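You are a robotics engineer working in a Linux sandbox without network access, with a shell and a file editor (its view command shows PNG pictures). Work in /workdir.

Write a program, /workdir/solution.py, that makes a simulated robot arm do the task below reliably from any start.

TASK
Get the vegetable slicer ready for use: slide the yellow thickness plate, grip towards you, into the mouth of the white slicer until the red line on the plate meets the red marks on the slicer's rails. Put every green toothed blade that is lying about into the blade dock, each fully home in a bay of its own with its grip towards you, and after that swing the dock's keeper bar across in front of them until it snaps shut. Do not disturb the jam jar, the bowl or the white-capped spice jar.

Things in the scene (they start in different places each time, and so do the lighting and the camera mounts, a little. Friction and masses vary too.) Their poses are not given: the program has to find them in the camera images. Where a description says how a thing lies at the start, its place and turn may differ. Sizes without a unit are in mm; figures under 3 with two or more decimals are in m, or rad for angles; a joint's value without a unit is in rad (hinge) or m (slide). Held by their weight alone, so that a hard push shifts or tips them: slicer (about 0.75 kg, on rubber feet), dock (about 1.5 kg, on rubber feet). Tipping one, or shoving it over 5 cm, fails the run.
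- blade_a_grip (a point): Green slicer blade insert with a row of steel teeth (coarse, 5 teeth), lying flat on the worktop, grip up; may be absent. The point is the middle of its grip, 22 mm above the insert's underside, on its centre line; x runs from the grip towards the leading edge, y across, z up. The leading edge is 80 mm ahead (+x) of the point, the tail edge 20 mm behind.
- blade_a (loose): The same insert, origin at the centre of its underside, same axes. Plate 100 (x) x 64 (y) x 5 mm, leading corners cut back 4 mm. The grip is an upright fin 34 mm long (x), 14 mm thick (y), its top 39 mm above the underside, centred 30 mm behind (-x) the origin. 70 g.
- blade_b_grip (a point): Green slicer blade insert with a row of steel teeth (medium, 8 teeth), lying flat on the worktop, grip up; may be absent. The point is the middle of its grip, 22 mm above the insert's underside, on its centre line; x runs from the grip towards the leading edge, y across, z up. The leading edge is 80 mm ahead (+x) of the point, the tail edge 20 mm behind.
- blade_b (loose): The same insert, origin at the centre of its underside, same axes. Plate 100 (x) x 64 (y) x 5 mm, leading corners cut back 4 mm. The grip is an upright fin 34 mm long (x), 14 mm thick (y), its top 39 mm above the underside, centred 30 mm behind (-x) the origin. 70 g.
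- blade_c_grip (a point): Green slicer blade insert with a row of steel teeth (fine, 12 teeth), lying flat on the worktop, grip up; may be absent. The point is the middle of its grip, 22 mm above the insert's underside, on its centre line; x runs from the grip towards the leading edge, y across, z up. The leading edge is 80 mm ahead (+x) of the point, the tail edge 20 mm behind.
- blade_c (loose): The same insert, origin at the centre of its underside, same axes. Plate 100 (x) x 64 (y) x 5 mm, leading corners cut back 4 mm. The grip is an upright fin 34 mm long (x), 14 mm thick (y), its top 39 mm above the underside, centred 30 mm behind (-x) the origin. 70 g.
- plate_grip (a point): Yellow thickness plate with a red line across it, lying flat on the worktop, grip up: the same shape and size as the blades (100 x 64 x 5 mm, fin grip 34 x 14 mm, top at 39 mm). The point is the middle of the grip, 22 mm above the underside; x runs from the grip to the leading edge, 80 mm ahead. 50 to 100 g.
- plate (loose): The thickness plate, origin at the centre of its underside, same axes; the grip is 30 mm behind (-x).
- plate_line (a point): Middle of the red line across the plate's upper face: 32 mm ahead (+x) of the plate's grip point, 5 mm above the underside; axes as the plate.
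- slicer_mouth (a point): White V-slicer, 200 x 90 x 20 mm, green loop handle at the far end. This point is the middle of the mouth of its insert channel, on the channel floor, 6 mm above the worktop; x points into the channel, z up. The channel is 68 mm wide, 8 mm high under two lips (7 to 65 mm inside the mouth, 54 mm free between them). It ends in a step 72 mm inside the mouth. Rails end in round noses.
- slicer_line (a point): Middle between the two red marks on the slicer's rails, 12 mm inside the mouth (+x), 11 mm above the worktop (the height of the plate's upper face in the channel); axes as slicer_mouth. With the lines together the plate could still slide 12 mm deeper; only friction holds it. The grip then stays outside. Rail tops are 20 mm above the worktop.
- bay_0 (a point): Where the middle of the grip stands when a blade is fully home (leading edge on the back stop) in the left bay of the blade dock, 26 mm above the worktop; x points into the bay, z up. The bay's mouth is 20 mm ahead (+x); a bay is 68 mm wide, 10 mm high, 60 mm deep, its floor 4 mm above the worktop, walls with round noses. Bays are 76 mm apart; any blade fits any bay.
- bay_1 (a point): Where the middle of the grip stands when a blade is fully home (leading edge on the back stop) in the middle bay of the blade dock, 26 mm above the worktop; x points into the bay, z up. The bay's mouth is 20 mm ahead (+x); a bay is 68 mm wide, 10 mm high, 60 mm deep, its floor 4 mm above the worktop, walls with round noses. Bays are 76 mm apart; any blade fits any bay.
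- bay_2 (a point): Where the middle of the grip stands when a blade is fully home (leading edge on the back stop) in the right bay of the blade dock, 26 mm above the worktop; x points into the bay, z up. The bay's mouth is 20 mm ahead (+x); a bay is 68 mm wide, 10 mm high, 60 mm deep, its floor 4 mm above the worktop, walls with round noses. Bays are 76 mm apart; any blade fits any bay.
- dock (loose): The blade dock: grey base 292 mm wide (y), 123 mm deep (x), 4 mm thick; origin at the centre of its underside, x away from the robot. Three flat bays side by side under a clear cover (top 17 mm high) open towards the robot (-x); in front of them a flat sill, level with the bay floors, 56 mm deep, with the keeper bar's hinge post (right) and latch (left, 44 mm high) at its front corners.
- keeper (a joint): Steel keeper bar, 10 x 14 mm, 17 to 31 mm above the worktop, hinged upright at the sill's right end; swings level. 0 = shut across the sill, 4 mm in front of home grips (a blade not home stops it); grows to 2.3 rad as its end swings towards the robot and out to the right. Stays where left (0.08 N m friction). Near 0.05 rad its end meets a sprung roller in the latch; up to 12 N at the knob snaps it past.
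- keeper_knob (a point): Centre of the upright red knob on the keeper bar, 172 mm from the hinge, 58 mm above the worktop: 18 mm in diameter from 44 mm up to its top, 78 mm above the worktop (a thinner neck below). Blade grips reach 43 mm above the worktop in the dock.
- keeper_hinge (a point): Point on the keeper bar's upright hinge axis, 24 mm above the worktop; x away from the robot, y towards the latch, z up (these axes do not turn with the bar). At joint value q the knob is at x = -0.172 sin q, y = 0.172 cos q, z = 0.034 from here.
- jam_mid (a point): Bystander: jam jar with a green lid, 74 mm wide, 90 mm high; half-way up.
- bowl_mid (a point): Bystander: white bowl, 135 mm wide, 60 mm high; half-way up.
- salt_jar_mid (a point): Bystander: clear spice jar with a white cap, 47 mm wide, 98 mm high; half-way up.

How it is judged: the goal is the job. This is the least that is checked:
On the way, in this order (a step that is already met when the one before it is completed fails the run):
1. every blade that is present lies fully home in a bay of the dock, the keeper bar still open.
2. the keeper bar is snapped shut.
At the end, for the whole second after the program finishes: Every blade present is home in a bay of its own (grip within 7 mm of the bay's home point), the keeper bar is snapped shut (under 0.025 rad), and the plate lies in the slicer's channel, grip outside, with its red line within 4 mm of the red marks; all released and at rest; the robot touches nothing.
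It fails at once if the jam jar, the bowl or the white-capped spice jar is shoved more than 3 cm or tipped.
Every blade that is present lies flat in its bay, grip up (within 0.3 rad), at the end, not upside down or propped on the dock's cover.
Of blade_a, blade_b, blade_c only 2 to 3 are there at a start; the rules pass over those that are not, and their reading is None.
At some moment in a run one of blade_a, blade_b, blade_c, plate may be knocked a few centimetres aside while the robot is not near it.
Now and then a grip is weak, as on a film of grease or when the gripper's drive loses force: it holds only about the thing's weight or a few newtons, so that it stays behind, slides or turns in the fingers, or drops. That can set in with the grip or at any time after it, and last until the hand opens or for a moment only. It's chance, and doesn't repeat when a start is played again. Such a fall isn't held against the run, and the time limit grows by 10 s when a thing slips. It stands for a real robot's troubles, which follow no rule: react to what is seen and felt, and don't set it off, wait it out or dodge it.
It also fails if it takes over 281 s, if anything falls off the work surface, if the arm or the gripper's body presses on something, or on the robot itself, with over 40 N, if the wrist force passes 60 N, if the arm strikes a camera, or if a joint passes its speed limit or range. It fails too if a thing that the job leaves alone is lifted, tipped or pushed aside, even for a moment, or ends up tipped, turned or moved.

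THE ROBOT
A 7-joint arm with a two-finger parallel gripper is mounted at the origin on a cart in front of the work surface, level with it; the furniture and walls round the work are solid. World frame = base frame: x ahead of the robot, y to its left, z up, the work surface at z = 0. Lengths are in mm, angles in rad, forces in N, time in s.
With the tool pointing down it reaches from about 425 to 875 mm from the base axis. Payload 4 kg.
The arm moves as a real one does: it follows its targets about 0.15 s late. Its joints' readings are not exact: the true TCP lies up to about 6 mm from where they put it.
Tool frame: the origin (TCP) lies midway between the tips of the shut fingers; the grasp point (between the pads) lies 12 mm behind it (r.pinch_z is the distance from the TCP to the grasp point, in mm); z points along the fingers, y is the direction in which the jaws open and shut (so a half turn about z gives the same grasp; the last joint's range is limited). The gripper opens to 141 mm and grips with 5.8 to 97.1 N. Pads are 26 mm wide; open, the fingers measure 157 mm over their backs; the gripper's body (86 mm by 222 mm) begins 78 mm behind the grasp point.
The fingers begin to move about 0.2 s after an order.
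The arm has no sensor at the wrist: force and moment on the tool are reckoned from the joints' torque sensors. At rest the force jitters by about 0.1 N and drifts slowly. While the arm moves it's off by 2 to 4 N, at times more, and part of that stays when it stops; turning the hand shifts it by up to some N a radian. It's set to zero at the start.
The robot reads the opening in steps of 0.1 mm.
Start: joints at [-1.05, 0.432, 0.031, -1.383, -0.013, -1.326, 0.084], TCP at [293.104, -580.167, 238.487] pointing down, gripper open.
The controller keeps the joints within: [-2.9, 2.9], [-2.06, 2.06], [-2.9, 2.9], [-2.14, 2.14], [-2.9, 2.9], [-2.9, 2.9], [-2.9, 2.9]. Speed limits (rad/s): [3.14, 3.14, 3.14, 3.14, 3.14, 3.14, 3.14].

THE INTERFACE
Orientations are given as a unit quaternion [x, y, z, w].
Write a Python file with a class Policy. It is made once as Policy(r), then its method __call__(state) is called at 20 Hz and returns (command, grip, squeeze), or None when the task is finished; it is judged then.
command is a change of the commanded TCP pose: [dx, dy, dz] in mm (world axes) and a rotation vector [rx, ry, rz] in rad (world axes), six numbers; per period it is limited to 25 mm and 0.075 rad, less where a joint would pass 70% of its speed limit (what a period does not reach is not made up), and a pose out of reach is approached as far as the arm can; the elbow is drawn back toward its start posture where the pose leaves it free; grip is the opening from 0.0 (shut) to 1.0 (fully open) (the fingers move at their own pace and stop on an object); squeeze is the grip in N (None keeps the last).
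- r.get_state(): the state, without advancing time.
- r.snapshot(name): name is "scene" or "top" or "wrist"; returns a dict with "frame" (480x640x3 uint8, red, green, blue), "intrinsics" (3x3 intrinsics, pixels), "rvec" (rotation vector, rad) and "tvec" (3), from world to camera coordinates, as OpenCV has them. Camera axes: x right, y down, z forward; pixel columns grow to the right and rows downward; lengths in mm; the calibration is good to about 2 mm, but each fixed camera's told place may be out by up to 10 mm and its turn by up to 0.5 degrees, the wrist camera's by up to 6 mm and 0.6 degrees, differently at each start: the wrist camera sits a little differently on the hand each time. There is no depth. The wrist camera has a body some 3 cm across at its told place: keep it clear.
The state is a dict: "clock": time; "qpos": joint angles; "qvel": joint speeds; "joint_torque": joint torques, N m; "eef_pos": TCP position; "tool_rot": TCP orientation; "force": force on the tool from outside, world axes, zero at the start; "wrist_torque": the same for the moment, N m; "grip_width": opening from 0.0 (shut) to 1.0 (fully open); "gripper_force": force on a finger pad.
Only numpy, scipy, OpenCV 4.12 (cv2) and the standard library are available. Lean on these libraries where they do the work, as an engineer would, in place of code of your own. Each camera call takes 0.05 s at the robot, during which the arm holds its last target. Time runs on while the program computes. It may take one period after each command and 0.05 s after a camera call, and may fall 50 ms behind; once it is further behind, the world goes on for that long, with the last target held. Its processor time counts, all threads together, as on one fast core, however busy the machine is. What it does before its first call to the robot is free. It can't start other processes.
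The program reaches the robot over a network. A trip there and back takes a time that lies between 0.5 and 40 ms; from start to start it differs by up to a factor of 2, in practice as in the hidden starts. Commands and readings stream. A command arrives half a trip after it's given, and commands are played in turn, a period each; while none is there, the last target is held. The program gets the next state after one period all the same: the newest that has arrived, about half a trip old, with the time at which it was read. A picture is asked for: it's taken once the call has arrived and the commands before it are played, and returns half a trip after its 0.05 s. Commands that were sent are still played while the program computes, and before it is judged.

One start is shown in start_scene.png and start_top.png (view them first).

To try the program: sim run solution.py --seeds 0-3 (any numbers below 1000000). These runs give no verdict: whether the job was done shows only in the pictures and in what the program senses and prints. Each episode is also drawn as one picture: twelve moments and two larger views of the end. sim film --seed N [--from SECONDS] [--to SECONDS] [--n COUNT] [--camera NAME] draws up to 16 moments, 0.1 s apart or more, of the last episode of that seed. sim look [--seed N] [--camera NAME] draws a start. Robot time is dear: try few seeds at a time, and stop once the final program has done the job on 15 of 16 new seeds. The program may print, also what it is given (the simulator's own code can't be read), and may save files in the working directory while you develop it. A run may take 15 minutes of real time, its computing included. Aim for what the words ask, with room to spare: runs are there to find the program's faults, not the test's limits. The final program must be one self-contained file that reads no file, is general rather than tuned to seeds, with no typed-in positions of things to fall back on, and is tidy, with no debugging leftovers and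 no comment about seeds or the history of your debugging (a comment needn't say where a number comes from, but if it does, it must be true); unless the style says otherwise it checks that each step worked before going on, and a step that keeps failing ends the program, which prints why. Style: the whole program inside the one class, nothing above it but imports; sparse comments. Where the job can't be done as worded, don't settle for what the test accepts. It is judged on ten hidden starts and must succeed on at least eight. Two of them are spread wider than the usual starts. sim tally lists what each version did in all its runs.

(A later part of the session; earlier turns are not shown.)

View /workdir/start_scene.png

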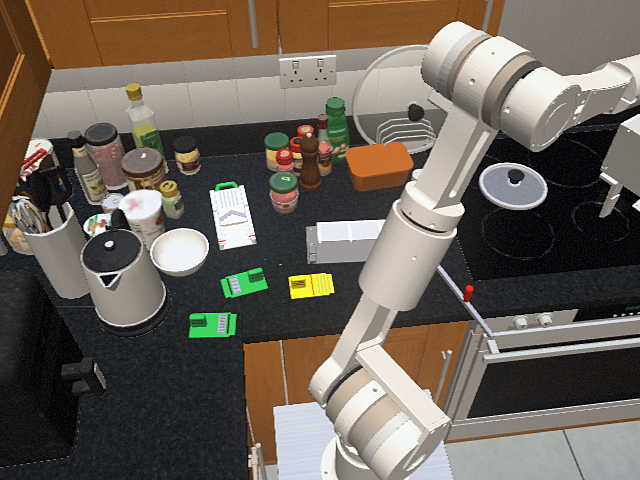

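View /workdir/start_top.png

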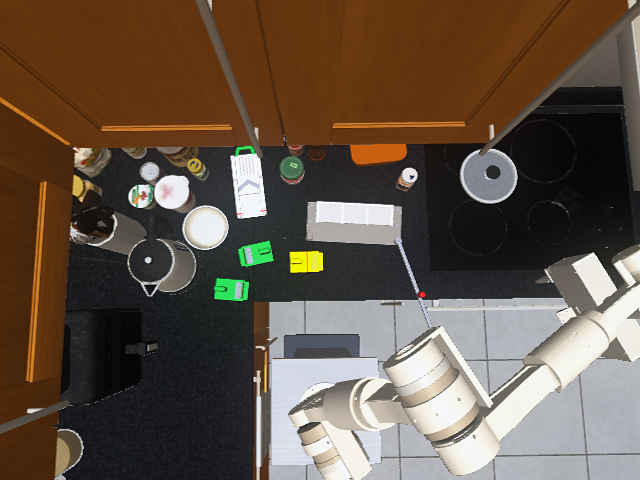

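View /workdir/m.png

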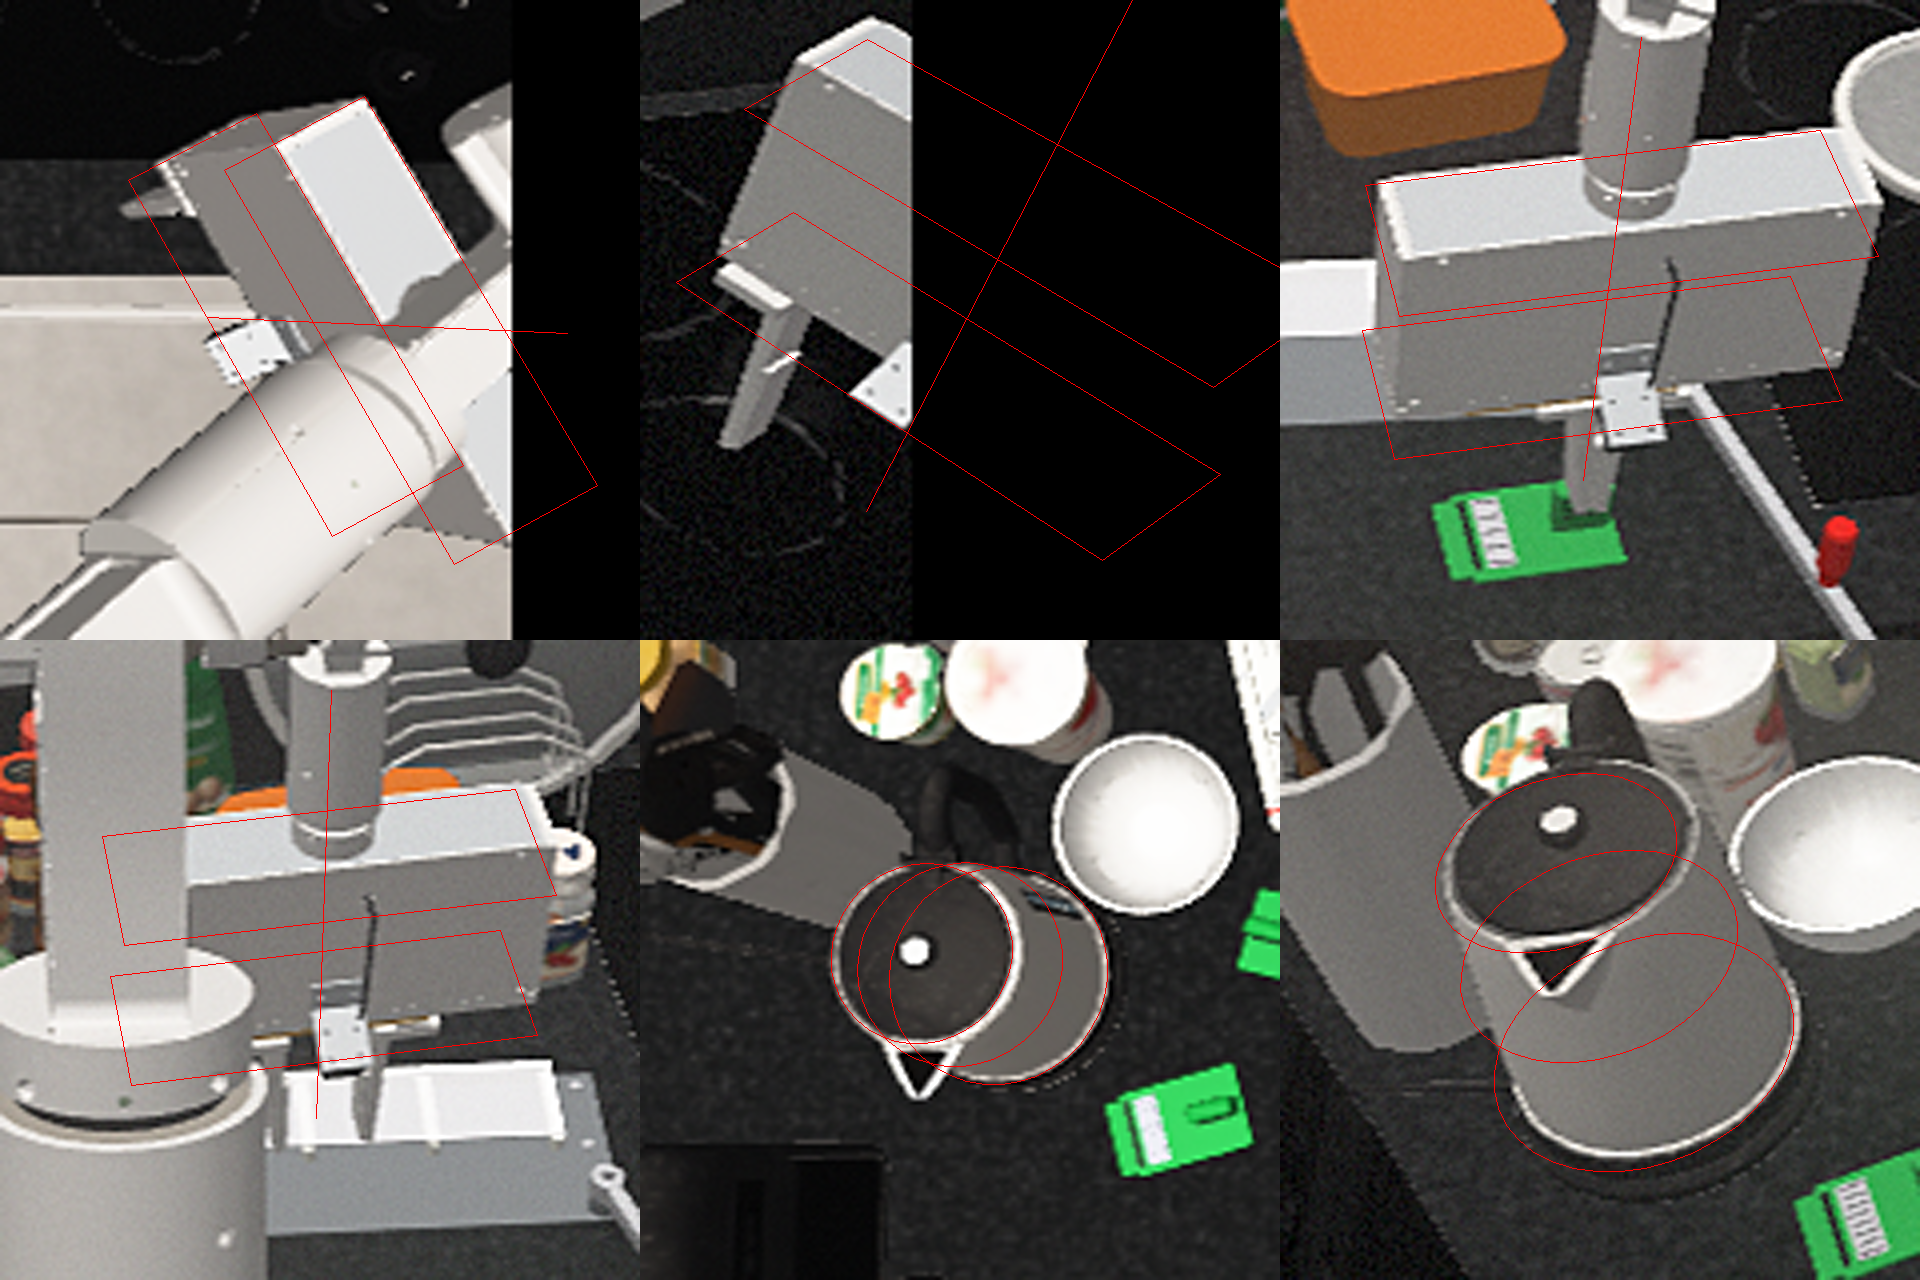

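```bash
cd /workdir; cat > solution.py <<'E'
from types import SimpleNamespace

import cv2
import numpy as np
from scipy import ndimage
from scipy.optimize import least_squares
from scipy.spatial.transform import Rotation


class Policy:
    """Slides the plate into the slicer, docks the blades and shuts the keeper.

    Poses are 4x4 matrices in mm with z up. The hand's origin is the TCP, an insert's lies
    on its underside below the grip, a channel's on its floor in the middle of the mouth.
    """

    class Setback(Exception):
        """A step went wrong and may be tried again."""

    class Failure(Exception):
        """The job cannot be finished."""

    DT = 0.05
    STROKE = 141.0
    FLIP = np.diag([1.0, -1.0, -1.0])
    SQUEEZE = 60.0
    JAW_GAP = 40.0
    GRASP_Z = 15.0
    CARRY_Z = 52.0
    HIGH_Z, LOW_Z = 120.0, 66.0
    NOSE_X, SEATED_X = 80.0, -20.0
    FLOOR_Z = {"dock": 4.0, "slicer": 6.0}
    CHANNELS = [("dock", 76.0), ("dock", 0.0), ("dock", -76.0), ("slicer", 0.0)]
    FIXTURE_OF = {"blade": "dock", "plate": "slicer"}
    HINGE, KNOB_RADIUS = (-46.0, -135.0), 172.0
    MAX_SETBACKS = 9

    # Height of the plane, then weighted rectangles (x0, x1, y0, y1, weight) painted in turn.
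    TEMPLATES = {
        "blade": (5, [(-26, 86, -38, 38, -0.7), (-20, 80, -32, 32, 1), (42, 66, -25, 25, -0.5)]),
        "plate": (5, [(-26, 86, -38, 38, -0.7), (-20, 80, -32, 32, 1), (44, 72, -25, 25, 0.2),
                      (29, 35, -31, 31, -0.5)]),
        "dock": (4, [(-72, 83, -162, 162, -2), (-56, 67, -146, 146, 1)]),
        "slicer": (10, [(-18, 110, -63, 63, -1.5), (0, 110, -45, 45, 1)]),
        "bowl": (60, [(-78, 78, -78, 78, -0.3), (-62, 62, -26, 26, 1), (-26, 26, -62, 62, 1),
                      (-48, 48, -48, 48, 1)]),
    }
    # Edges (x0, y0, x1, y1, z), each with its bright side on the left.
    OUTLINE = [(-18, -32, 66, -32, 4.5), (66, 32, -18, 32, 4.5), (80, -26, 80, 26, 4.5),
               (70, -28, 78, -28, 4.5), (78, 28, 70, 28, 4.5), (-20, 30, -20, -30, 4.5)]
    EDGES = {
        "blade": OUTLINE,
        "plate": OUTLINE + [(30.5, -24, 30.5, 24, 5), (33.5, 24, 33.5, -24, 5)],
        "dock": [(-56, 118, -56, -118, 0), (-25, -146, 64, -146, 0), (64, 146, -25, 146, 0),
                 (67, -114, 67, 114, 13), (4, 106, 4, 46, 13), (4, 30, 4, -30, 13),
                 (4, -46, 4, -106, 13)],
        "slicer": [(8, -45, 120, -45, 13), (120, 45, 8, 45, 13), (0, 30, 0, -30, 0),
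                   (10.5, 35, 10.5, 43, 14), (13.5, 43, 13.5, 35, 14),
                   (10.5, -43, 10.5, -35, 14), (13.5, -35, 13.5, -43, 14)],
    }

    def __init__(self, r):
        self.r = r
        self.state = None
        self.target = None
        self.gap, self.squeeze = self.JAW_GAP, 20.0
        self.fixtures = {}
        self.top_shift = {}
        self.filled = set()
        self.jaw_y = None
        self.script = self.run()

    def __call__(self, state):
        self.state = state
        try:
            return next(self.script), self.gap / self.STROKE, self.squeeze
        except StopIteration:
            return None
        except (self.Failure, self.Setback) as error:
            self.say(f"giving up: {error}")
            return None

    def say(self, text):
        print(f"[{self.state['clock']:5.1f} s] {text}")

    # Geometry

    @staticmethod
    def pose(x=0.0, y=0.0, z=0.0, yaw=0.0, pitch=0.0, roll=0.0):
        T = np.eye(4)
        T[:3, :3] = Rotation.from_euler("ZYX", [yaw, pitch, roll]).as_matrix()
        T[:3, 3] = x, y, z
        return T

    @staticmethod
    def coords(T):
        return np.r_[T[:3, 3], Rotation.from_matrix(T[:3, :3]).as_euler("ZYX")]

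    @staticmethod
    def apply(T, points):
        return np.asarray(points, float) @ T[:3, :3].T + T[:3, 3]

    @staticmethod
    def wrap(angle):
        return (angle + np.pi) % (2 * np.pi) - np.pi

    def relative(self, base, T):
        return self.coords(np.linalg.inv(base) @ T)

    def at_height(self, T, z):
        T = T.copy()
        T[2, 3] = z
        return T

    def hand(self):
        T = np.eye(4)
        T[:3, :3] = Rotation.from_quat(self.state["tool_rot"]).as_matrix() @ self.FLIP
        T[:3, 3] = self.state["eef_pos"]
        return T

    def channel(self, index):
        name, y = self.CHANNELS[index]
        return self.fixtures[name] @ self.pose(y=y)

    def channels_for(self, kind):
        return [i for i, (name, _) in enumerate(self.CHANNELS) if name == self.FIXTURE_OF[kind]]

    def engaged_in(self, kind, T):
        for index in self.channels_for(kind):
            x, y, z, yaw, _, _ = self.relative(self.channel(index), T)
            nose_y = y + self.NOSE_X * np.sin(yaw)
            if 2 - self.NOSE_X < x < 0 and abs(nose_y) < 10 and abs(yaw) < 0.4 and z < 7:
                return index
        return None

    def seated(self, kind, index, T):
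        x, y, z, _, _, _ = self.relative(self.channel(index), T)
        return abs(x - self.SEATED_X) < 2.0 and abs(y) < 4.5 and abs(z) < 5

    # Vision

    def snap(self, name):
        shot = self.r.snapshot(name)
        R = cv2.Rodrigues(np.asarray(shot["rvec"], float))[0]
        t = np.ravel(shot["tvec"])
        self.state = self.r.get_state()
        return SimpleNamespace(rgb=shot["frame"], P=shot["intrinsics"] @ np.c_[R, t], eye=-R.T @ t,
                               hand=self.hand() if name == "wrist" else None,
                               gap=self.state["grip_width"] * self.STROKE)

    @staticmethod
    def project(view, points):
        h = points @ view.P[:, :3].T + view.P[:, 3]
        return h[..., :2] / h[..., 2:]

    @staticmethod
    def feature(view, kind):
        r, g, b = cv2.split(view.rgb.astype(np.float32))
        if kind == "blade":
            return np.maximum(g - np.maximum(r, b), 0)
        if kind == "plate":
            return np.maximum(np.minimum(r, g) - b, 0)
        if kind == "knob":
            return np.maximum(r - 2 * np.maximum(g, b), 0)
        return np.minimum(np.minimum(r, g), b)

    @staticmethod
    def rectify(view, image, corner, size, step, z):
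        """Resample onto a level plane: columns run along x, rows along y."""
        H = view.P @ np.array([[step, 0, corner[0]], [0, step, corner[1]], [0, 0, z], [0, 0, 1]])
        shape = tuple(int(s / step) for s in size)
        return cv2.warpPerspective(image, H, shape, flags=cv2.INTER_LINEAR | cv2.WARP_INVERSE_MAP)

    def likeness(self, view, kind):
        f = self.feature(view, kind)
        if kind == "blade":
            return np.clip((f - 12) / 25, 0, 1)
        if kind == "plate":
            bright = view.rgb.max(axis=2)
            return np.clip((f / (bright + 30.0) - 0.25) / 0.45, 0, 1)
        if kind == "dock":
            return np.clip((f - 60) / 30, 0, 1)
        return np.clip((f - 90) / 80, 0, 1)

    def search(self, view, kind, corner, size, yaws, step=3.0, count=1):
        """Template search on the worktop; returns (score, pose) pairs, best first."""
        z, rects = self.TEMPLATES[kind]
        half = int(max(np.hypot(max(-a, b), max(-c, d)) for a, b, c, d, _ in rects) / step) + 1
        corner = np.asarray(corner, float) - half * step
        plan = self.rectify(view, self.likeness(view, kind).astype(np.float32), corner,
                            np.asarray(size) + 2 * half * step, step, z)
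        gy, gx = np.mgrid[-half:half + 1, -half:half + 1] * step
        templates = []
        for yaw in yaws:
            x, y = gx * np.cos(yaw) + gy * np.sin(yaw), gy * np.cos(yaw) - gx * np.sin(yaw)
            template = np.zeros(x.shape, np.float32)
            for x0, x1, y0, y1, weight in rects:
                template[(x >= x0) & (x < x1) & (y >= y0) & (y < y1)] = weight
            templates.append(template / template.clip(0).sum())
        scores = np.array([cv2.matchTemplate(plan, t, cv2.TM_CCORR) for t in templates])
        found = []
        for _ in range(count):
            k, row, col = np.unravel_index(scores.argmax(), scores.shape)
            x, y = corner + (np.array([col, row]) + half) * step
            found.append((scores[k, row, col], self.pose(x, y, self.FLOOR_Z.get(kind, 0), yaws[k])))
            if scores[k, row, col] < 0.25 or len(found) == count:
                break
            plan[row:row + 2 * half + 1, col:col + 2 * half + 1][
                ndimage.binary_dilation(ndimage.binary_fill_holes(templates[k] > 0))] = 0
            scores = np.array([cv2.matchTemplate(plan, t, cv2.TM_CCORR) for t in templates])
        return found

    def unobstructed(self, view, points, cover):
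        """Which points are hidden neither by the gripper nor by the insert at pose `cover`."""
        def shadow(T):
            eye, p = (self.apply(np.linalg.inv(T), q) for q in (view.eye, points))
            return (eye + (p - eye) * (eye[2] / (eye[2] - p[:, 2:])))[:, :2].T

        uv = self.project(view, points)
        free = np.all((uv > 5) & (uv < np.array(view.rgb.shape[1::-1]) - 6), axis=1)
        if view.hand is not None:
            x, y = shadow(view.hand)
            free &= (x > 14) | ((x > -15) & (np.abs(y) > view.gap / 2 + 28 - 0.8 * x))
        if cover is not None:
            x, y = shadow(cover @ self.pose(z=5))
            free &= (x > self.NOSE_X + 4) | (np.abs(y) > 36)
        return free

    def fit(self, view, kind, T, reach=(12, 6, 3), tilt=False, cover=None):
        """Refine a pose on the image's edges; returns it and the share of edges that agree."""
        points, normals = [], []
        for x0, y0, x1, y1, z in self.EDGES[kind]:
            length = np.hypot(x1 - x0, y1 - y0)
            n = int(length / 2) + 1
            points += list(np.linspace((x0, y0, z), (x1, y1, z), n))
            normals += [((y0 - y1) / length, (x1 - x0) / length, 0)] * n
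        points, normals = np.array(points), np.array(normals)
        image = cv2.GaussianBlur(self.feature(view, kind), (0, 0), 0.7)
        stiffness = np.array([0.02, 0.02, 0.05, 1, 3, 3][:6 if tilt else 4])
        start, delta, share = T, np.zeros(len(stiffness)), 0.0
        for span in reach:
            world = self.apply(T, points)
            uv = self.project(view, world)
            along = self.project(view, self.apply(T, points + np.cross(normals, (0, 0, 1)))) - uv
            across = self.project(view, self.apply(T, points + normals)) - uv
            n = np.c_[-along[:, 1], along[:, 0]] / np.linalg.norm(along, axis=1)[:, None]
            n *= np.sign((n * across).sum(axis=1))[:, None]
            steps = np.arange(-span - 1, span + 2.0)
            grid = (uv[:, None] + steps[:, None] * n[:, None]).astype(np.float32)
            profile = cv2.remap(image, grid, None, cv2.INTER_LINEAR, borderMode=cv2.BORDER_REPLICATE)
            slope = np.gradient(profile, axis=1)
            peak = (slope * (1 - 0.5 * (steps / span) ** 2))[:, 1:-1].argmax(axis=1) + 1
            a, b, c = (slope[np.arange(len(peak)), peak + i] for i in (-1, 0, 1))
            offset = steps[peak] + np.clip(0.5 * (c - a) / np.maximum(2 * b - a - c, 1e-3), -1, 1)
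            visible = self.unobstructed(view, world, cover)
            use = visible & (b > 5)
            if use.sum() < 20:
                return T, 0.0
            seen = (uv + offset[:, None] * n)[use]

            def residual(d):
                error = self.project(view, self.apply(start @ self.pose(*d), points[use])) - seen
                return np.r_[(error * n[use]).sum(axis=1), d * stiffness]

            result = least_squares(residual, delta, loss="cauchy", f_scale=span / 6,
                                   x_scale="jac", max_nfev=12)
            delta = result.x
            T = start @ self.pose(*delta)
            share = (np.abs(result.fun[:use.sum()]) < 1.2).sum() / visible.sum()
        return T, share

    def refresh(self, view, name, cover=None):
        T, share = self.fit(view, name, self.fixtures[name], (8, 4, 3), cover=cover)
        if share < 0.5:
            raise self.Setback(f"the {name} is not where it was")
        self.fixtures[name] = T

    def in_hand(self, view, kind, expected):
        """The held insert's pose in the hand's frame, or None if it is not seen there."""
        T, share = self.fit(view, kind, view.hand @ expected, (20, 10, 5, 3), tilt=True)
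        held = np.linalg.inv(view.hand) @ T
        if share < 0.6 or not 9 < view.gap < 20:
            return None
        return held

    def find_inserts(self, view):
        far = max(T[0, 3] for T in self.fixtures.values()) + 20
        yaws = np.arange(-np.pi, np.pi, np.pi / 24)
        inserts = []
        for kind, count in (("blade", 3), ("plate", 1)):
            for score, T in self.search(view, kind, (180, -380), (far - 180, 880), yaws, 4.0, count):
                if score > 0.35:
                    T[:2, 3] += self.top_shift.get(self.FIXTURE_OF[kind], 0)
                    inserts.append(SimpleNamespace(kind=kind, pose=T, score=score))
        return inserts

    def map_clutter(self, view, inserts):
        """Distance to the nearest thing on the worktop that may be tall enough to meet the hand."""
        corner, size, step = np.array([0.0, -600.0]), (900, 1300), 4.0
        plan = self.rectify(view, view.rgb.max(axis=2), corner, size, step, 0)
        worktop = ndimage.percentile_filter(plan[::4, ::4], 25, size=15)
        worktop = np.minimum(cv2.resize(worktop, plan.shape[::-1]), 70)
        busy = ndimage.binary_opening(plan > worktop + 22.0, iterations=2)
        labels, _ = ndimage.label(busy)
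        busy &= labels != np.bincount(labels[120:180, :60].ravel(), minlength=2)[1:].argmax() + 1
        rows, cols = np.indices(plan.shape)
        ground = np.stack([cols * step + corner[0], rows * step + corner[1], 0 * rows], axis=-1)
        low = [(i.pose, (-45, 105, 55)) for i in inserts]
        low += [(self.fixtures["dock"], (-320, 90, 260)), (self.fixtures["slicer"], (-25, 230, 68))]
        for T, (x0, x1, width) in low:
            p = self.apply(np.linalg.inv(T), ground)
            busy &= (p[..., 0] < x0) | (p[..., 0] > x1) | (np.abs(p[..., 1]) > width)
        mouth = self.fixtures["slicer"][:2, 3]
        score, bowl = self.search(view, "bowl", mouth + (-200, 60), (280, 220), [0.0])[0]
        if score > 0.6:
            rim = view.eye + (self.at_height(bowl, 60)[:3, 3] - view.eye) * view.eye[2] / (view.eye[2] - 60)
            busy &= np.linalg.norm(ground - rim, axis=-1) > 84
        distance = ndimage.distance_transform_edt(~ndimage.binary_opening(busy, iterations=2)) * step
        self.clutter = SimpleNamespace(distance=distance, corner=corner, step=step)

    def clearance(self, T):
        outline = [(x, y, 0) for x in (-25, 25) for y in np.linspace(-111, 111, 9)] + [(-63, -20, 0)]
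        xy = self.apply(T, outline)[:, :2] - self.top_shift["slicer"]
        cells = (xy - self.clutter.corner) / self.clutter.step
        return ndimage.map_coordinates(self.clutter.distance, cells.T[::-1], order=1, mode="nearest").min()

    def knob_angle(self, view):
        """Keeper angle from the red knob nearest to the knob's circle."""
        hinge = self.fixtures["dock"] @ self.pose(*self.HINGE)
        angles = np.arange(-0.1, 2.5, 0.01)
        circle = np.c_[-np.sin(angles), np.cos(angles)] * self.KNOB_RADIUS
        count, _, stats, centres = cv2.connectedComponentsWithStats(
            (self.feature(view, "knob") > 25).astype(np.uint8))
        best = (25.0, None)
        for stat, centre in zip(stats[1:], centres[1:]):
            ray = np.linalg.solve(view.P[:, :3], np.r_[centre, 1])
            depth = (hinge[2, 3] + 60 - view.eye[2]) / ray[2]
            area = stat[cv2.CC_STAT_AREA] * (depth / np.linalg.norm(np.cross(*view.P[::2, :3]))) ** 2
            x, y, _ = self.apply(np.linalg.inv(hinge), view.eye + depth * ray)
            miss = abs(np.hypot(x, y) - self.KNOB_RADIUS)
            angle = np.arctan2(-x, y)
            if area > 130 and -0.15 < angle < 2.5 and miss < best[0]:
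                best = (miss, angle)
        return best[1]

    # Motion

    def step_to(self, T):
        turn = Rotation.from_matrix(T[:3, :3] @ self.target[:3, :3].T).as_rotvec()
        command = np.r_[T[:3, 3] - self.target[:3, 3], turn]
        self.target = T
        yield command

    def wait(self, seconds):
        for _ in range(round(seconds / self.DT)):
            yield np.zeros(6)

    def rest_force(self):
        samples = []
        for _ in range(4):
            yield np.zeros(6)
            samples.append(self.state["force"])
        return np.mean(samples, axis=0)

    def move(self, *poses, speed=300.0, limit=25.0):
        """Follow a smoothed polyline; returns False if a force over `limit` stopped it."""
        knots = np.array([self.coords(T) for T in (self.target, *poses)])
        bearing = np.arctan2(knots[:, 1], knots[:, 0])
        knots[:, 3] = bearing + self.wrap(knots[:, 3] - bearing - 0.1) + 0.1
        legs = np.diff(knots, axis=0)
        times = np.r_[0, np.cumsum(np.maximum(np.linalg.norm(legs[:, :3], axis=1) / speed,
                                              np.linalg.norm(legs[:, 3:], axis=1) / 1.1) + 1e-6)]
        window = np.hanning(11 if speed > 100 else 6)[1:-1]
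        ticks = np.arange(1 - len(window), times[-1] / self.DT + len(window)) * self.DT
        path = [np.convolve(np.interp(ticks, times, k), window / window.sum(), "valid") for k in knots.T]
        baseline, strikes = np.array(self.state["force"]), 0
        for point in np.transpose(path):
            yield from self.step_to(self.pose(*point))
            strikes = strikes + 1 if np.linalg.norm(self.state["force"] - baseline) > limit else 0
            if strikes == 2:
                yield from self.step_to(self.hand())
                return False
        return True

    def go(self, *poses, **options):
        if not (yield from self.move(*poses, **options)):
            raise self.Setback("the hand bumped into something")

    def settle(self):
        """Let the arm come to rest and take out what it has fallen short of its target."""
        goal = self.target
        yield from self.wait(0.35)
        for _ in range(2):
            miss = self.relative(goal, self.hand())
            if np.linalg.norm(miss[:3]) < 0.8 and np.linalg.norm(miss[3:]) < 0.006:
                break
            self.target = self.hand()
            yield from self.go(goal, speed=100)
            yield from self.wait(0.25)

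    def jaws(self, gap, squeeze=20.0):
        self.gap, self.squeeze = gap, squeeze
        yield from self.wait(0.4)
        for _ in range(40):
            width = self.state["grip_width"]
            yield from self.wait(0.15)
            if abs(self.state["grip_width"] - width) * self.STROKE < 0.25:
                break

    def headroom(self, T):
        """Cupboards overhang the fixtures, so the hand only goes high in front of them."""
        return self.HIGH_Z if T[0, 3] <= self.front_x else self.LOW_Z

    def travel(self, T):
        """Move the empty hand to T over everything that stands on the worktop."""
        def aloft(P):
            P = self.at_height(P, max(self.HIGH_Z, P[2, 3]))
            P[0, 3] = min(P[0, 3], self.front_x)
            return P

        if self.target[2, 3] < self.headroom(self.target) - 20:
            yield from self.go(self.at_height(self.target, self.headroom(self.target)), speed=200)
        near = np.abs(self.relative(self.target, T) * (1, 1, 1, 100, 0, 0)).max() < 40
        yield from self.go(*([T] if near else [aloft(self.target), aloft(T), T]), speed=350)
        yield from self.settle()

    # The job

    def run(self):
        self.target = self.lookout = self.hand()
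        view = self.snap("top")
        yield from self.locate_fixtures(view)
        inserts = self.find_inserts(view)
        self.map_clutter(view, [SimpleNamespace(pose=self.pose(*-self.top_shift["dock"]) @ i.pose)
                                for i in inserts])
        self.spots = [i.pose for i in inserts]
        blades = max(2, sum(i.kind == "blade" for i in inserts))
        setbacks = 0
        while True:
            try:
                pending = self.pending(inserts)
                if pending:
                    yield from self.place(*self.choose(pending))
                elif len(self.filled) <= blades:
                    raise self.Setback("an insert is missing from the overhead picture")
                else:
                    yield from self.shut_keeper()
                    break
            except self.Setback as error:
                setbacks += 1
                self.say(f"setback: {error}")
                if setbacks > self.MAX_SETBACKS:
                    raise self.Failure("too many setbacks") from error
                yield from self.jaws(self.JAW_GAP)
            yield from self.travel(self.lookout)
            inserts = self.find_inserts(self.snap("top"))
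        self.say("done")

    def locate_fixtures(self, view):
        overhead = {}
        for name in ("dock", "slicer"):
            score, T = self.search(view, name, (430, -350), (330, 750), np.arange(-0.8, 0.81, 0.05), 4.0)[0]
            if score < 0.4:
                raise self.Failure(f"cannot see the {name}")
            overhead[name] = T
        self.front_x = min(overhead["dock"][0, 3] - 35, 545.0)
        for name, T in overhead.items():
            above = self.at_height(T @ self.pose(-70, -25), self.HIGH_Z)
            above[0, 3] = min(above[0, 3], self.front_x)
            yield from self.travel(above)
            close = self.snap("wrist")
            yaws = self.coords(T)[3] + np.arange(-0.12, 0.13, 0.03)
            _, guess = self.search(close, name, T[:2, 3] - 36, (72, 72), yaws, 2.0)[0]
            self.fixtures[name], share = self.fit(close, name, guess)
            if share < 0.5:
                raise self.Failure(f"cannot measure the {name}")
            self.top_shift[name] = self.fixtures[name][:2, 3] - T[:2, 3]

    def pending(self, inserts):
        """Inserts still to be placed; a channel whose insert has moved counts as empty again."""
        pending, filled = [], set()
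        for insert in inserts:
            home = [i for i in self.channels_for(insert.kind) if i in self.filled and np.hypot(
                *self.relative(self.channel(i) @ self.pose(self.SEATED_X), insert.pose)[:2]) < 13]
            filled.update(home)
            if not home:
                pending.append(insert)
        self.filled = filled
        return pending

    def choose(self, pending):
        """The rightmost insert with a clear lane to a channel, or one to be set aside."""
        def room(frame, others, x0, x1):
            fins = [self.relative(frame, o.pose)[:2] for o in others]
            return min([max(x0 - x, x - x1, abs(y) - 32) for x, y in fins], default=np.inf)

        pending.sort(key=lambda i: i.pose[1, 3])
        for insert in pending:
            others = [o for o in pending if o is not insert]
            lanes = [i for i in self.channels_for(insert.kind)
                     if i not in self.filled and room(self.channel(i), others, -110, 0) > 26]
            if lanes:
                return insert, max(lanes)
        for insert in pending:
            others = [o for o in pending if o is not insert]
            blocks = any(room(self.channel(i), [insert], -110, 0) <= 26
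                         for o in others for i in self.channels_for(o.kind) if i not in self.filled)
            if blocks:
                return insert, None
        raise self.Setback("no channel is free")

    def place(self, insert, index):
        kind = insert.kind
        T = yield from self.inspect(kind, insert.pose)
        engaged = self.engaged_in(kind, T)
        if engaged is not None and self.seated(kind, engaged, T):
            self.filled.add(engaged)
            return
        grasp, room = self.plan_grasp(T)
        if room < 8 and engaged is None:
            yield from self.drag_clear(T)
            return
        held = yield from self.pick(kind, T, grasp)
        if engaged is None:
            held = yield from self.bring(kind, held, index)
        else:
            index = engaged
        yield from self.slide_in(kind, held, index)
        yield from self.jaws(self.JAW_GAP)
        yield from self.go(self.at_height(self.target, self.LOW_Z), speed=150)
        yield from self.go(self.target @ self.pose(-30), speed=150)
        yield from self.settle()
        view = self.snap("wrist")
        home = self.channel(index) @ self.pose(self.SEATED_X)
        self.refresh(view, self.FIXTURE_OF[kind], cover=home)
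        T, share = self.fit(view, kind, home)
        if share < 0.4 or not self.seated(kind, index, T):
            raise self.Setback(f"the {kind} is not fully in")
        self.filled.add(index)
        self.say(f"{kind} is in, {self.relative(self.channel(index), T)[0] - self.SEATED_X:+.1f} mm from its mark")

    def reachable_yaw(self, x, y, yaw):
        middle = np.arctan2(y, x) + 0.1
        return middle + np.clip(self.wrap(yaw - middle), -2.85, 2.85)

    def inspect(self, kind, T):
        """Look at an insert from straight above until the view is square to it."""
        for _ in range(4):
            x, y, _, yaw, _, _ = self.coords(T)
            above = self.pose(x, y, 0, self.reachable_yaw(x, y, yaw))
            z = self.headroom(above)
            yield from self.travel(self.at_height(above @ self.pose(-10 if z == self.HIGH_Z else -30), z))
            view = self.snap("wrist")
            score, guess = self.search(view, kind, (x - 70, y - 70), (140, 140),
                                       np.arange(-np.pi, np.pi, np.pi / 36), 2.5)[0]
            if score < 0.25:
                break
            before = T
            T, share = self.fit(view, kind, guess)
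            tilted, tilted_share = self.fit(view, kind, guess, (20, 10, 5, 3), tilt=True)
            if tilted_share > share + 0.12:
                T, share = tilted, tilted_share
            shift = self.relative(before, T)
            if share < 0.4:
                T = guess
            elif np.hypot(*shift[:2]) < 25 and abs(shift[3]) < 0.3:
                return T
        raise self.Setback(f"cannot make out the {kind}")

    def plan_grasp(self, T):
        """Hand pose at the grip and its clearance; the jaws square up a grip taken askew."""
        x, y, z = self.apply(T, (-1, 0, self.GRASP_Z))
        yaw = self.coords(T)[3]
        options = []
        for turn in np.arange(-0.6, 0.61, 0.05):
            reachable = self.reachable_yaw(x, y, yaw + turn)
            grasp = self.pose(x, y, z, reachable) @ self.pose(y=-(self.jaw_y or 0))
            room = self.clearance(grasp)
            options.append((min(room, 22) - 10 * abs(self.wrap(reachable - yaw)), room, grasp))
        _, room, grasp = max(options, key=lambda option: option[0])
        return grasp, room

    def drag_clear(self, T):
        """Pinch the grip end to end and pull the insert away from the clutter."""
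        x, y, z = self.apply(T, (0, 0, 26))
        yaw = self.coords(T)[3]
        pinch = self.pose(x, y, z, self.wrap(2 * yaw + np.pi) / 2)
        if self.clearance(pinch) < 8:
            raise self.Setback("no room for the hand at an insert")
        self.gap = 58.0
        yield from self.travel(self.at_height(pinch, self.HIGH_Z))
        yield from self.go(pinch, speed=80, limit=12)
        yield from self.jaws(0)
        yield from self.go(self.pose(y=-55) @ pinch, speed=60, limit=15)
        yield from self.jaws(58.0)
        yield from self.go(self.at_height(self.target, self.HIGH_Z), speed=150)
        self.gap = self.JAW_GAP

    def pick(self, kind, T, grasp):
        askew = abs(self.relative(grasp, T)[3])
        self.gap = self.JAW_GAP + 20 * askew
        yield from self.go(self.at_height(grasp, self.target[2, 3]), speed=150)
        yield from self.go(self.at_height(grasp, grasp[2, 3] + 35), speed=120, limit=14)
        yield from self.go(grasp, speed=60, limit=12)
        yield from self.settle()
        yield from self.jaws(0, self.SQUEEZE)
        view = self.snap("wrist")
        x, y, z, _, pitch, _ = self.relative(view.hand, T)
        held = self.in_hand(view, kind, self.pose(x, self.jaw_y or y / 2, z, 0, pitch))
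        if held is None:
            raise self.Setback(f"missed the {kind}'s grip")
        self.jaw_y = held[1, 3]
        return held

    def bring(self, kind, held, index):
        """Carry the insert to the front of its channel, or to a free spot if there is none."""
        origin = self.target
        yield from self.go(self.at_height(origin, self.CARRY_Z - held[2, 3]), speed=120)
        yield from self.wait(0.3)
        held = yield from self.check_hold(self.snap("wrist"), kind, held, origin, [])
        unhold = np.linalg.inv(self.levelled(held))
        route = [self.target]
        turn_y = self.fixtures["slicer"][1, 3] - 70
        if origin[1, 3] > turn_y:
            route.append(self.target.copy())
            route[-1][:2, 3] = self.front_x - 90, turn_y
        if index is None:
            raise self.Setback("park")
        for x in (-135, -88):
            route.append(self.at_height(self.channel(index) @ self.pose(x), self.CARRY_Z) @ unhold)
        yield from self.go(*route[1:], speed=220)
        yield from self.settle()
        view = self.snap("wrist")
        held = yield from self.check_hold(view, kind, held, origin, route[-2::-1])
        self.refresh(view, self.FIXTURE_OF[kind], cover=view.hand @ held)
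        return held

    def levelled(self, held):
        """Disregard a tilt in the hand that is within the camera's error; the nose stays put."""
        _, _, _, yaw, pitch, _ = self.coords(held)
        nose = self.pose(self.NOSE_X - 20, 0, 5)
        x, y, z = (held @ nose)[:3, 3]
        return self.pose(x, y, z, yaw, pitch if abs(pitch) > 0.03 else 0) @ np.linalg.inv(nose)

    def check_hold(self, view, kind, held, origin, way_back):
        now = self.in_hand(view, kind, held)
        if now is not None and np.all(np.abs(self.relative(held, now)) < (8, 4, 8, 0.1, 0.15, 0.1)):
            return now
        if view.gap > 9:
            if way_back:
                yield from self.go(*way_back, speed=150)
            self.squeeze = 6.0
            yield from self.move(self.at_height(origin, origin[2, 3] + 5), speed=40, limit=8)
        raise self.Setback(f"the {kind} slipped")

    def slide_in(self, kind, held, index):
        def hand_for(x, z):
            return self.channel(index) @ self.pose(x, 0, z) @ np.linalg.inv(self.levelled(held))

        if self.engaged_in(kind, self.hand() @ held) is None:
            yield from self.go(hand_for(-88, 8), speed=80, limit=12)
            yield from self.settle()
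            view = self.snap("wrist")
            now = self.in_hand(view, kind, held)
            if now is None or abs(self.relative(held, now)[4]) > 0.15:
                raise self.Setback(f"the {kind} slipped")
            held = now
            self.refresh(view, self.FIXTURE_OF[kind], cover=view.hand @ held)
            yield from self.go(hand_for(-86, 1.6), speed=40, limit=12)
            yield from self.settle()
        if not (yield from self.move(hand_for(-55, 1.6), hand_for(self.SEATED_X, 1.0), speed=25, limit=10)):
            self.say("jam")
        yield from self.wait(0.3)

    def shut_keeper(self):
        def cage(angle, z):
            return (self.fixtures["dock"] @ self.pose(*self.HINGE, z - self.FLOOR_Z["dock"], angle - np.pi / 2)
                    @ self.pose(-self.KNOB_RADIUS, -self.jaw_y))

        view = self.snap("top")
        angle = self.knob_angle(view)
        if angle is None:
            raise self.Setback("cannot see the keeper's knob")
        yield from self.travel(cage(angle, self.HIGH_Z) @ self.pose(-25))
        angle = self.knob_angle(self.snap("wrist"))
        if angle is None:
            raise self.Setback("cannot see the keeper's knob")
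        yield from self.go(cage(angle, 95), speed=150)
        yield from self.go(cage(angle, 53), speed=60, limit=12)
        yield from self.jaws(24.0)
        slack = 3 / self.KNOB_RADIUS
        yield from self.go(*[cage(a, 53) for a in np.linspace(angle, 0.15, 30)], speed=90, limit=16)
        yield from self.move(cage(-slack, 53), speed=15, limit=20)
        yield from self.wait(0.4)
        yield from self.jaws(self.JAW_GAP)
        yield from self.go(cage(0, 95), speed=100)
        yield from self.go(cage(0, 95) @ self.pose(-40), speed=100)
        yield from self.settle()
        view = self.snap("wrist")
        self.say(f"keeper {self.knob_angle(view)}")
E
cat > dbg.py <<'E'

import pickle as _pk, os as _os, traceback as _tb
_Base = Policy
np.set_printoptions(precision=2, suppress=True, linewidth=160)
class Policy(_Base):
    def __init__(s, r):
        super().__init__(r); s.views=[]; s.log=[]; s.fits=[]
    def __call__(s, st):
        try: out = super().__call__(st)
        except Exception: _tb.print_exc(file=__import__('sys').stdout); out=None
        s.log.append((st, s.target, s.gap))
        if out is None or st['clock']>275:
            _pk.dump((s.views,s.log,s.fits), open('d/run_%d.pkl'%int(s.views[0].rgb.sum()),'wb')); print('id',int(s.views[0].rgb.sum())); return None
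        return out
    def snap(s, n):
        v=super().snap(n); v.t=s.state['clock']; v.i=len(s.views); s.views.append(v); return v
    def fit(s, view, kind, T, *a, **k):
        o=super().fit(view,kind,T,*a,**k); s.fits.append((view.i,kind,T,o[0],o[1],a,k))
        if VERB: print('   fit',view.i,round(view.t,1),kind,s.coords(o[0])*[1,1,1,57.3,57.3,57.3],round(o[1],2), s.relative(view.hand,o[0])*[1,1,1,57.3,57.3,57.3] if k.get('tilt') else '')
        return o
    def search(s,view,kind,*a,**k):
        o=super().search(view,kind,*a,**k)
        if VERB: print('   search',view.i,kind,[(round(float(c),2),(s.coords(T)[[0,1,3]]*[1,1,57.3]).round().tolist()) for c,T in o])
        return o
    def plan_grasp(s,T):
        o=super().plan_grasp(T)
        if VERB or o[1]<25: print('   grasp room',round(o[1],1),'askew',round(s.relative(o[0],T)[3],2))
        return o
E
cat > go.sh <<'E'
#!/bin/bash
(cat solution.py; echo "VERB=${2:-0}"; cat dbg.py; [ -n "$3" ] && cat $3) > dev.py; sim run dev.py --seeds $1
E
chmod +x go.sh
cat > t_top.py <<'E'
import pickle,glob,os,time,numpy as np,cv2
from solution import *
np.set_printoptions(precision=1,suppress=True,linewidth=170)
def mk(c,hand=None):
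    R=cv2.Rodrigues(np.asarray(c["rvec"], float))[0];t=np.ravel(c['tvec'])
    return SimpleNamespace(rgb=c['frame'],P=c['intrinsics']@np.c_[R,t],eye=-R.T@t,hand=hand,gap=40)
ims=[]
for f in sorted(glob.glob('d/top_*.pkl'),key=os.path.getmtime):
    v=mk(pickle.load(open(f,'rb'))[0]);p=Policy(None);t=time.process_time();o=[]
    for n in('dock','slicer'):
        sc,T=p.search(v,n,(430,-350),(330,750),np.arange(-0.8,0.81,0.05),4.0)[0];p.fixtures[n]=T;p.top_shift[n]=np.zeros(2);o+=[round(float(sc),2)]
    t1=time.process_time();ins=p.find_inserts(v);t2=time.process_time();p.map_clutter(v,ins)
    print(o,[round(float(i.score),2) for i in ins],[(round(p.plan_grasp(i.pose)[1]),round(float(p.relative(p.plan_grasp(i.pose)[0],i.pose)[3]),2)) for i in ins],p.knob_angle(v),np.round([t1-t,t2-t1,time.process_time()-t2],2).tolist())
    im=p.rectify(v,v.rgb[...,::-1].copy(),(0,-600),(900,1300),2,0);m=cv2.resize(p.clutter.distance,im.shape[1::-1])<2;im[m,2]=255;im[m,0]=0
    px=lambda T,q:((p.apply(T,q)[:,:2]-(0,-600))/2).astype('i4')
    for T in [i.pose for i in ins]+list(p.fixtures.values()): cv2.arrowedLine(im,*map(tuple,px(T,[(0,0,0),(80,0,0)]).tolist()),(255,0,255),1)
    for i in ins: cv2.polylines(im,[px(p.plan_grasp(i.pose)[0],[(25,111,0),(-25,111,0),(-25,-111,0),(25,-111,0)])],True,(255,255,0))
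    ims.append(im.transpose(1,0,2)[::-1,::-1][30:380,30:530])
cv2.imwrite('m.png',np.vstack([np.hstack(ims[i*4:i*4+4]) for i in range(4)]))
E
python3 t_top.py
```

View /workdir/m.png

```text
[0.86, 0.92] [0.84, 0.83, 0.82, 0.86] [(149, -0.0), (22, -0.0), (86, -0.0), (163, -0.0)] 1.8011298423927113 [0.2, 0.2, 0.13]
[0.87, 0.91] [0.86, 0.84, 0.84, 0.8] [(123, -0.0), (37, -0.0), (138, -0.0), (121, -0.0)] 1.933911792430156 [0.09, 0.2, 0.18]
[0.91, 0.93] [0.87, 0.86, 0.87] [(22, 0.05), (199, -0.0), (77, -0.0)] 1.8637089088598118 [0.11, 0.2, 0.12]
[0.92, 0.93] [0.86, 0.85, 0.82, 0.84] [(180, -0.0), (36, -0.0), (125, -0.0), (76, -0.0)] 2.0019129504787894 [0.1, 0.21, 0.14]
[0.9, 0.92] [0.87, 0.85, 0.82, 0.84] [(79, -0.0), (112, -0.0), (34, -0.0), (214, -0.0)] 1.6980247316711028 [0.1, 0.18, 0.09]
[0.88, 0.92] [0.88, 0.85, 0.82, 0.81] [(106, -0.0), (102, -0.0), (163, -0.0), (116, -0.0)] 1.9533496767135854 [0.07, 0.16, 0.09]
[0.89, 0.91] [0.87, 0.85, 0.85, 0.85] [(93, -0.0), (141, -0.0), (191, -0.0), (134, -0.0)] 1.9702823047701008 [0.06, 0.15, 0.09]
[0.88, 0.91] [0.86, 0.85, 0.85, 0.83] [(23, 0.25), (125, -0.0), (144, -0.0), (98, -0.0)] 1.7679057527529165 [0.07, 0.2, 0.16]
[0.87, 0.92] [0.87, 0.87, 0.87] [(181, -0.0), (137, -0.0), (113, -0.0)] 1.7265615913898575 [0.12, 0.26, 0.14]
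[0.89, 0.92] [0.85, 0.83, 0.86] [(93, -0.0), (57, -0.0), (183, -0.0)] 1.870748379430907 [0.11, 0.23, 0.12]
[0.89, 0.94] [0.87, 0.85, 0.84, 0.83] [(156, -0.0), (25, 0.3), (152, -0.0), (74, -0.0)] 2.022134467918688 [0.1, 0.19, 0.09]
[0.89, 0.91] [0.85, 0.84, 0.82, 0.86] [(160, -0.0), (165, -0.0), (68, -0.0), (13, 0.15)] 1.9549732117975707 [0.07, 0.15, 0.09]
[0.88, 0.86] [0.86, 0.85, 0.81, 0.81] [(155, -0.0), (60, -0.0), (104, -0.0), (81, -0.0)] 1.9909303402610377 [0.07, 0.17, 0.09]
[0.87, 0.93] [0.87, 0.84, 0.84, 0.87] [(120, -0.0), (135, -0.0), (131, -0.0), (59, -0.0)] 1.825319923919659 [0.06, 0.15, 0.14]
[0.89, 0.91] [0.85, 0.84, 0.84] [(115, -0.0), (179, -0.0), (0, -0.0)] 1.8890938284293468 [0.11, 0.2, 0.12]
[0.89, 0.92] [0.85, 0.83, 0.84] [(126, -0.0), (112, -0.0), (155, -0.0)] 1.726090305301188 [0.1, 0.22, 0.13]
```

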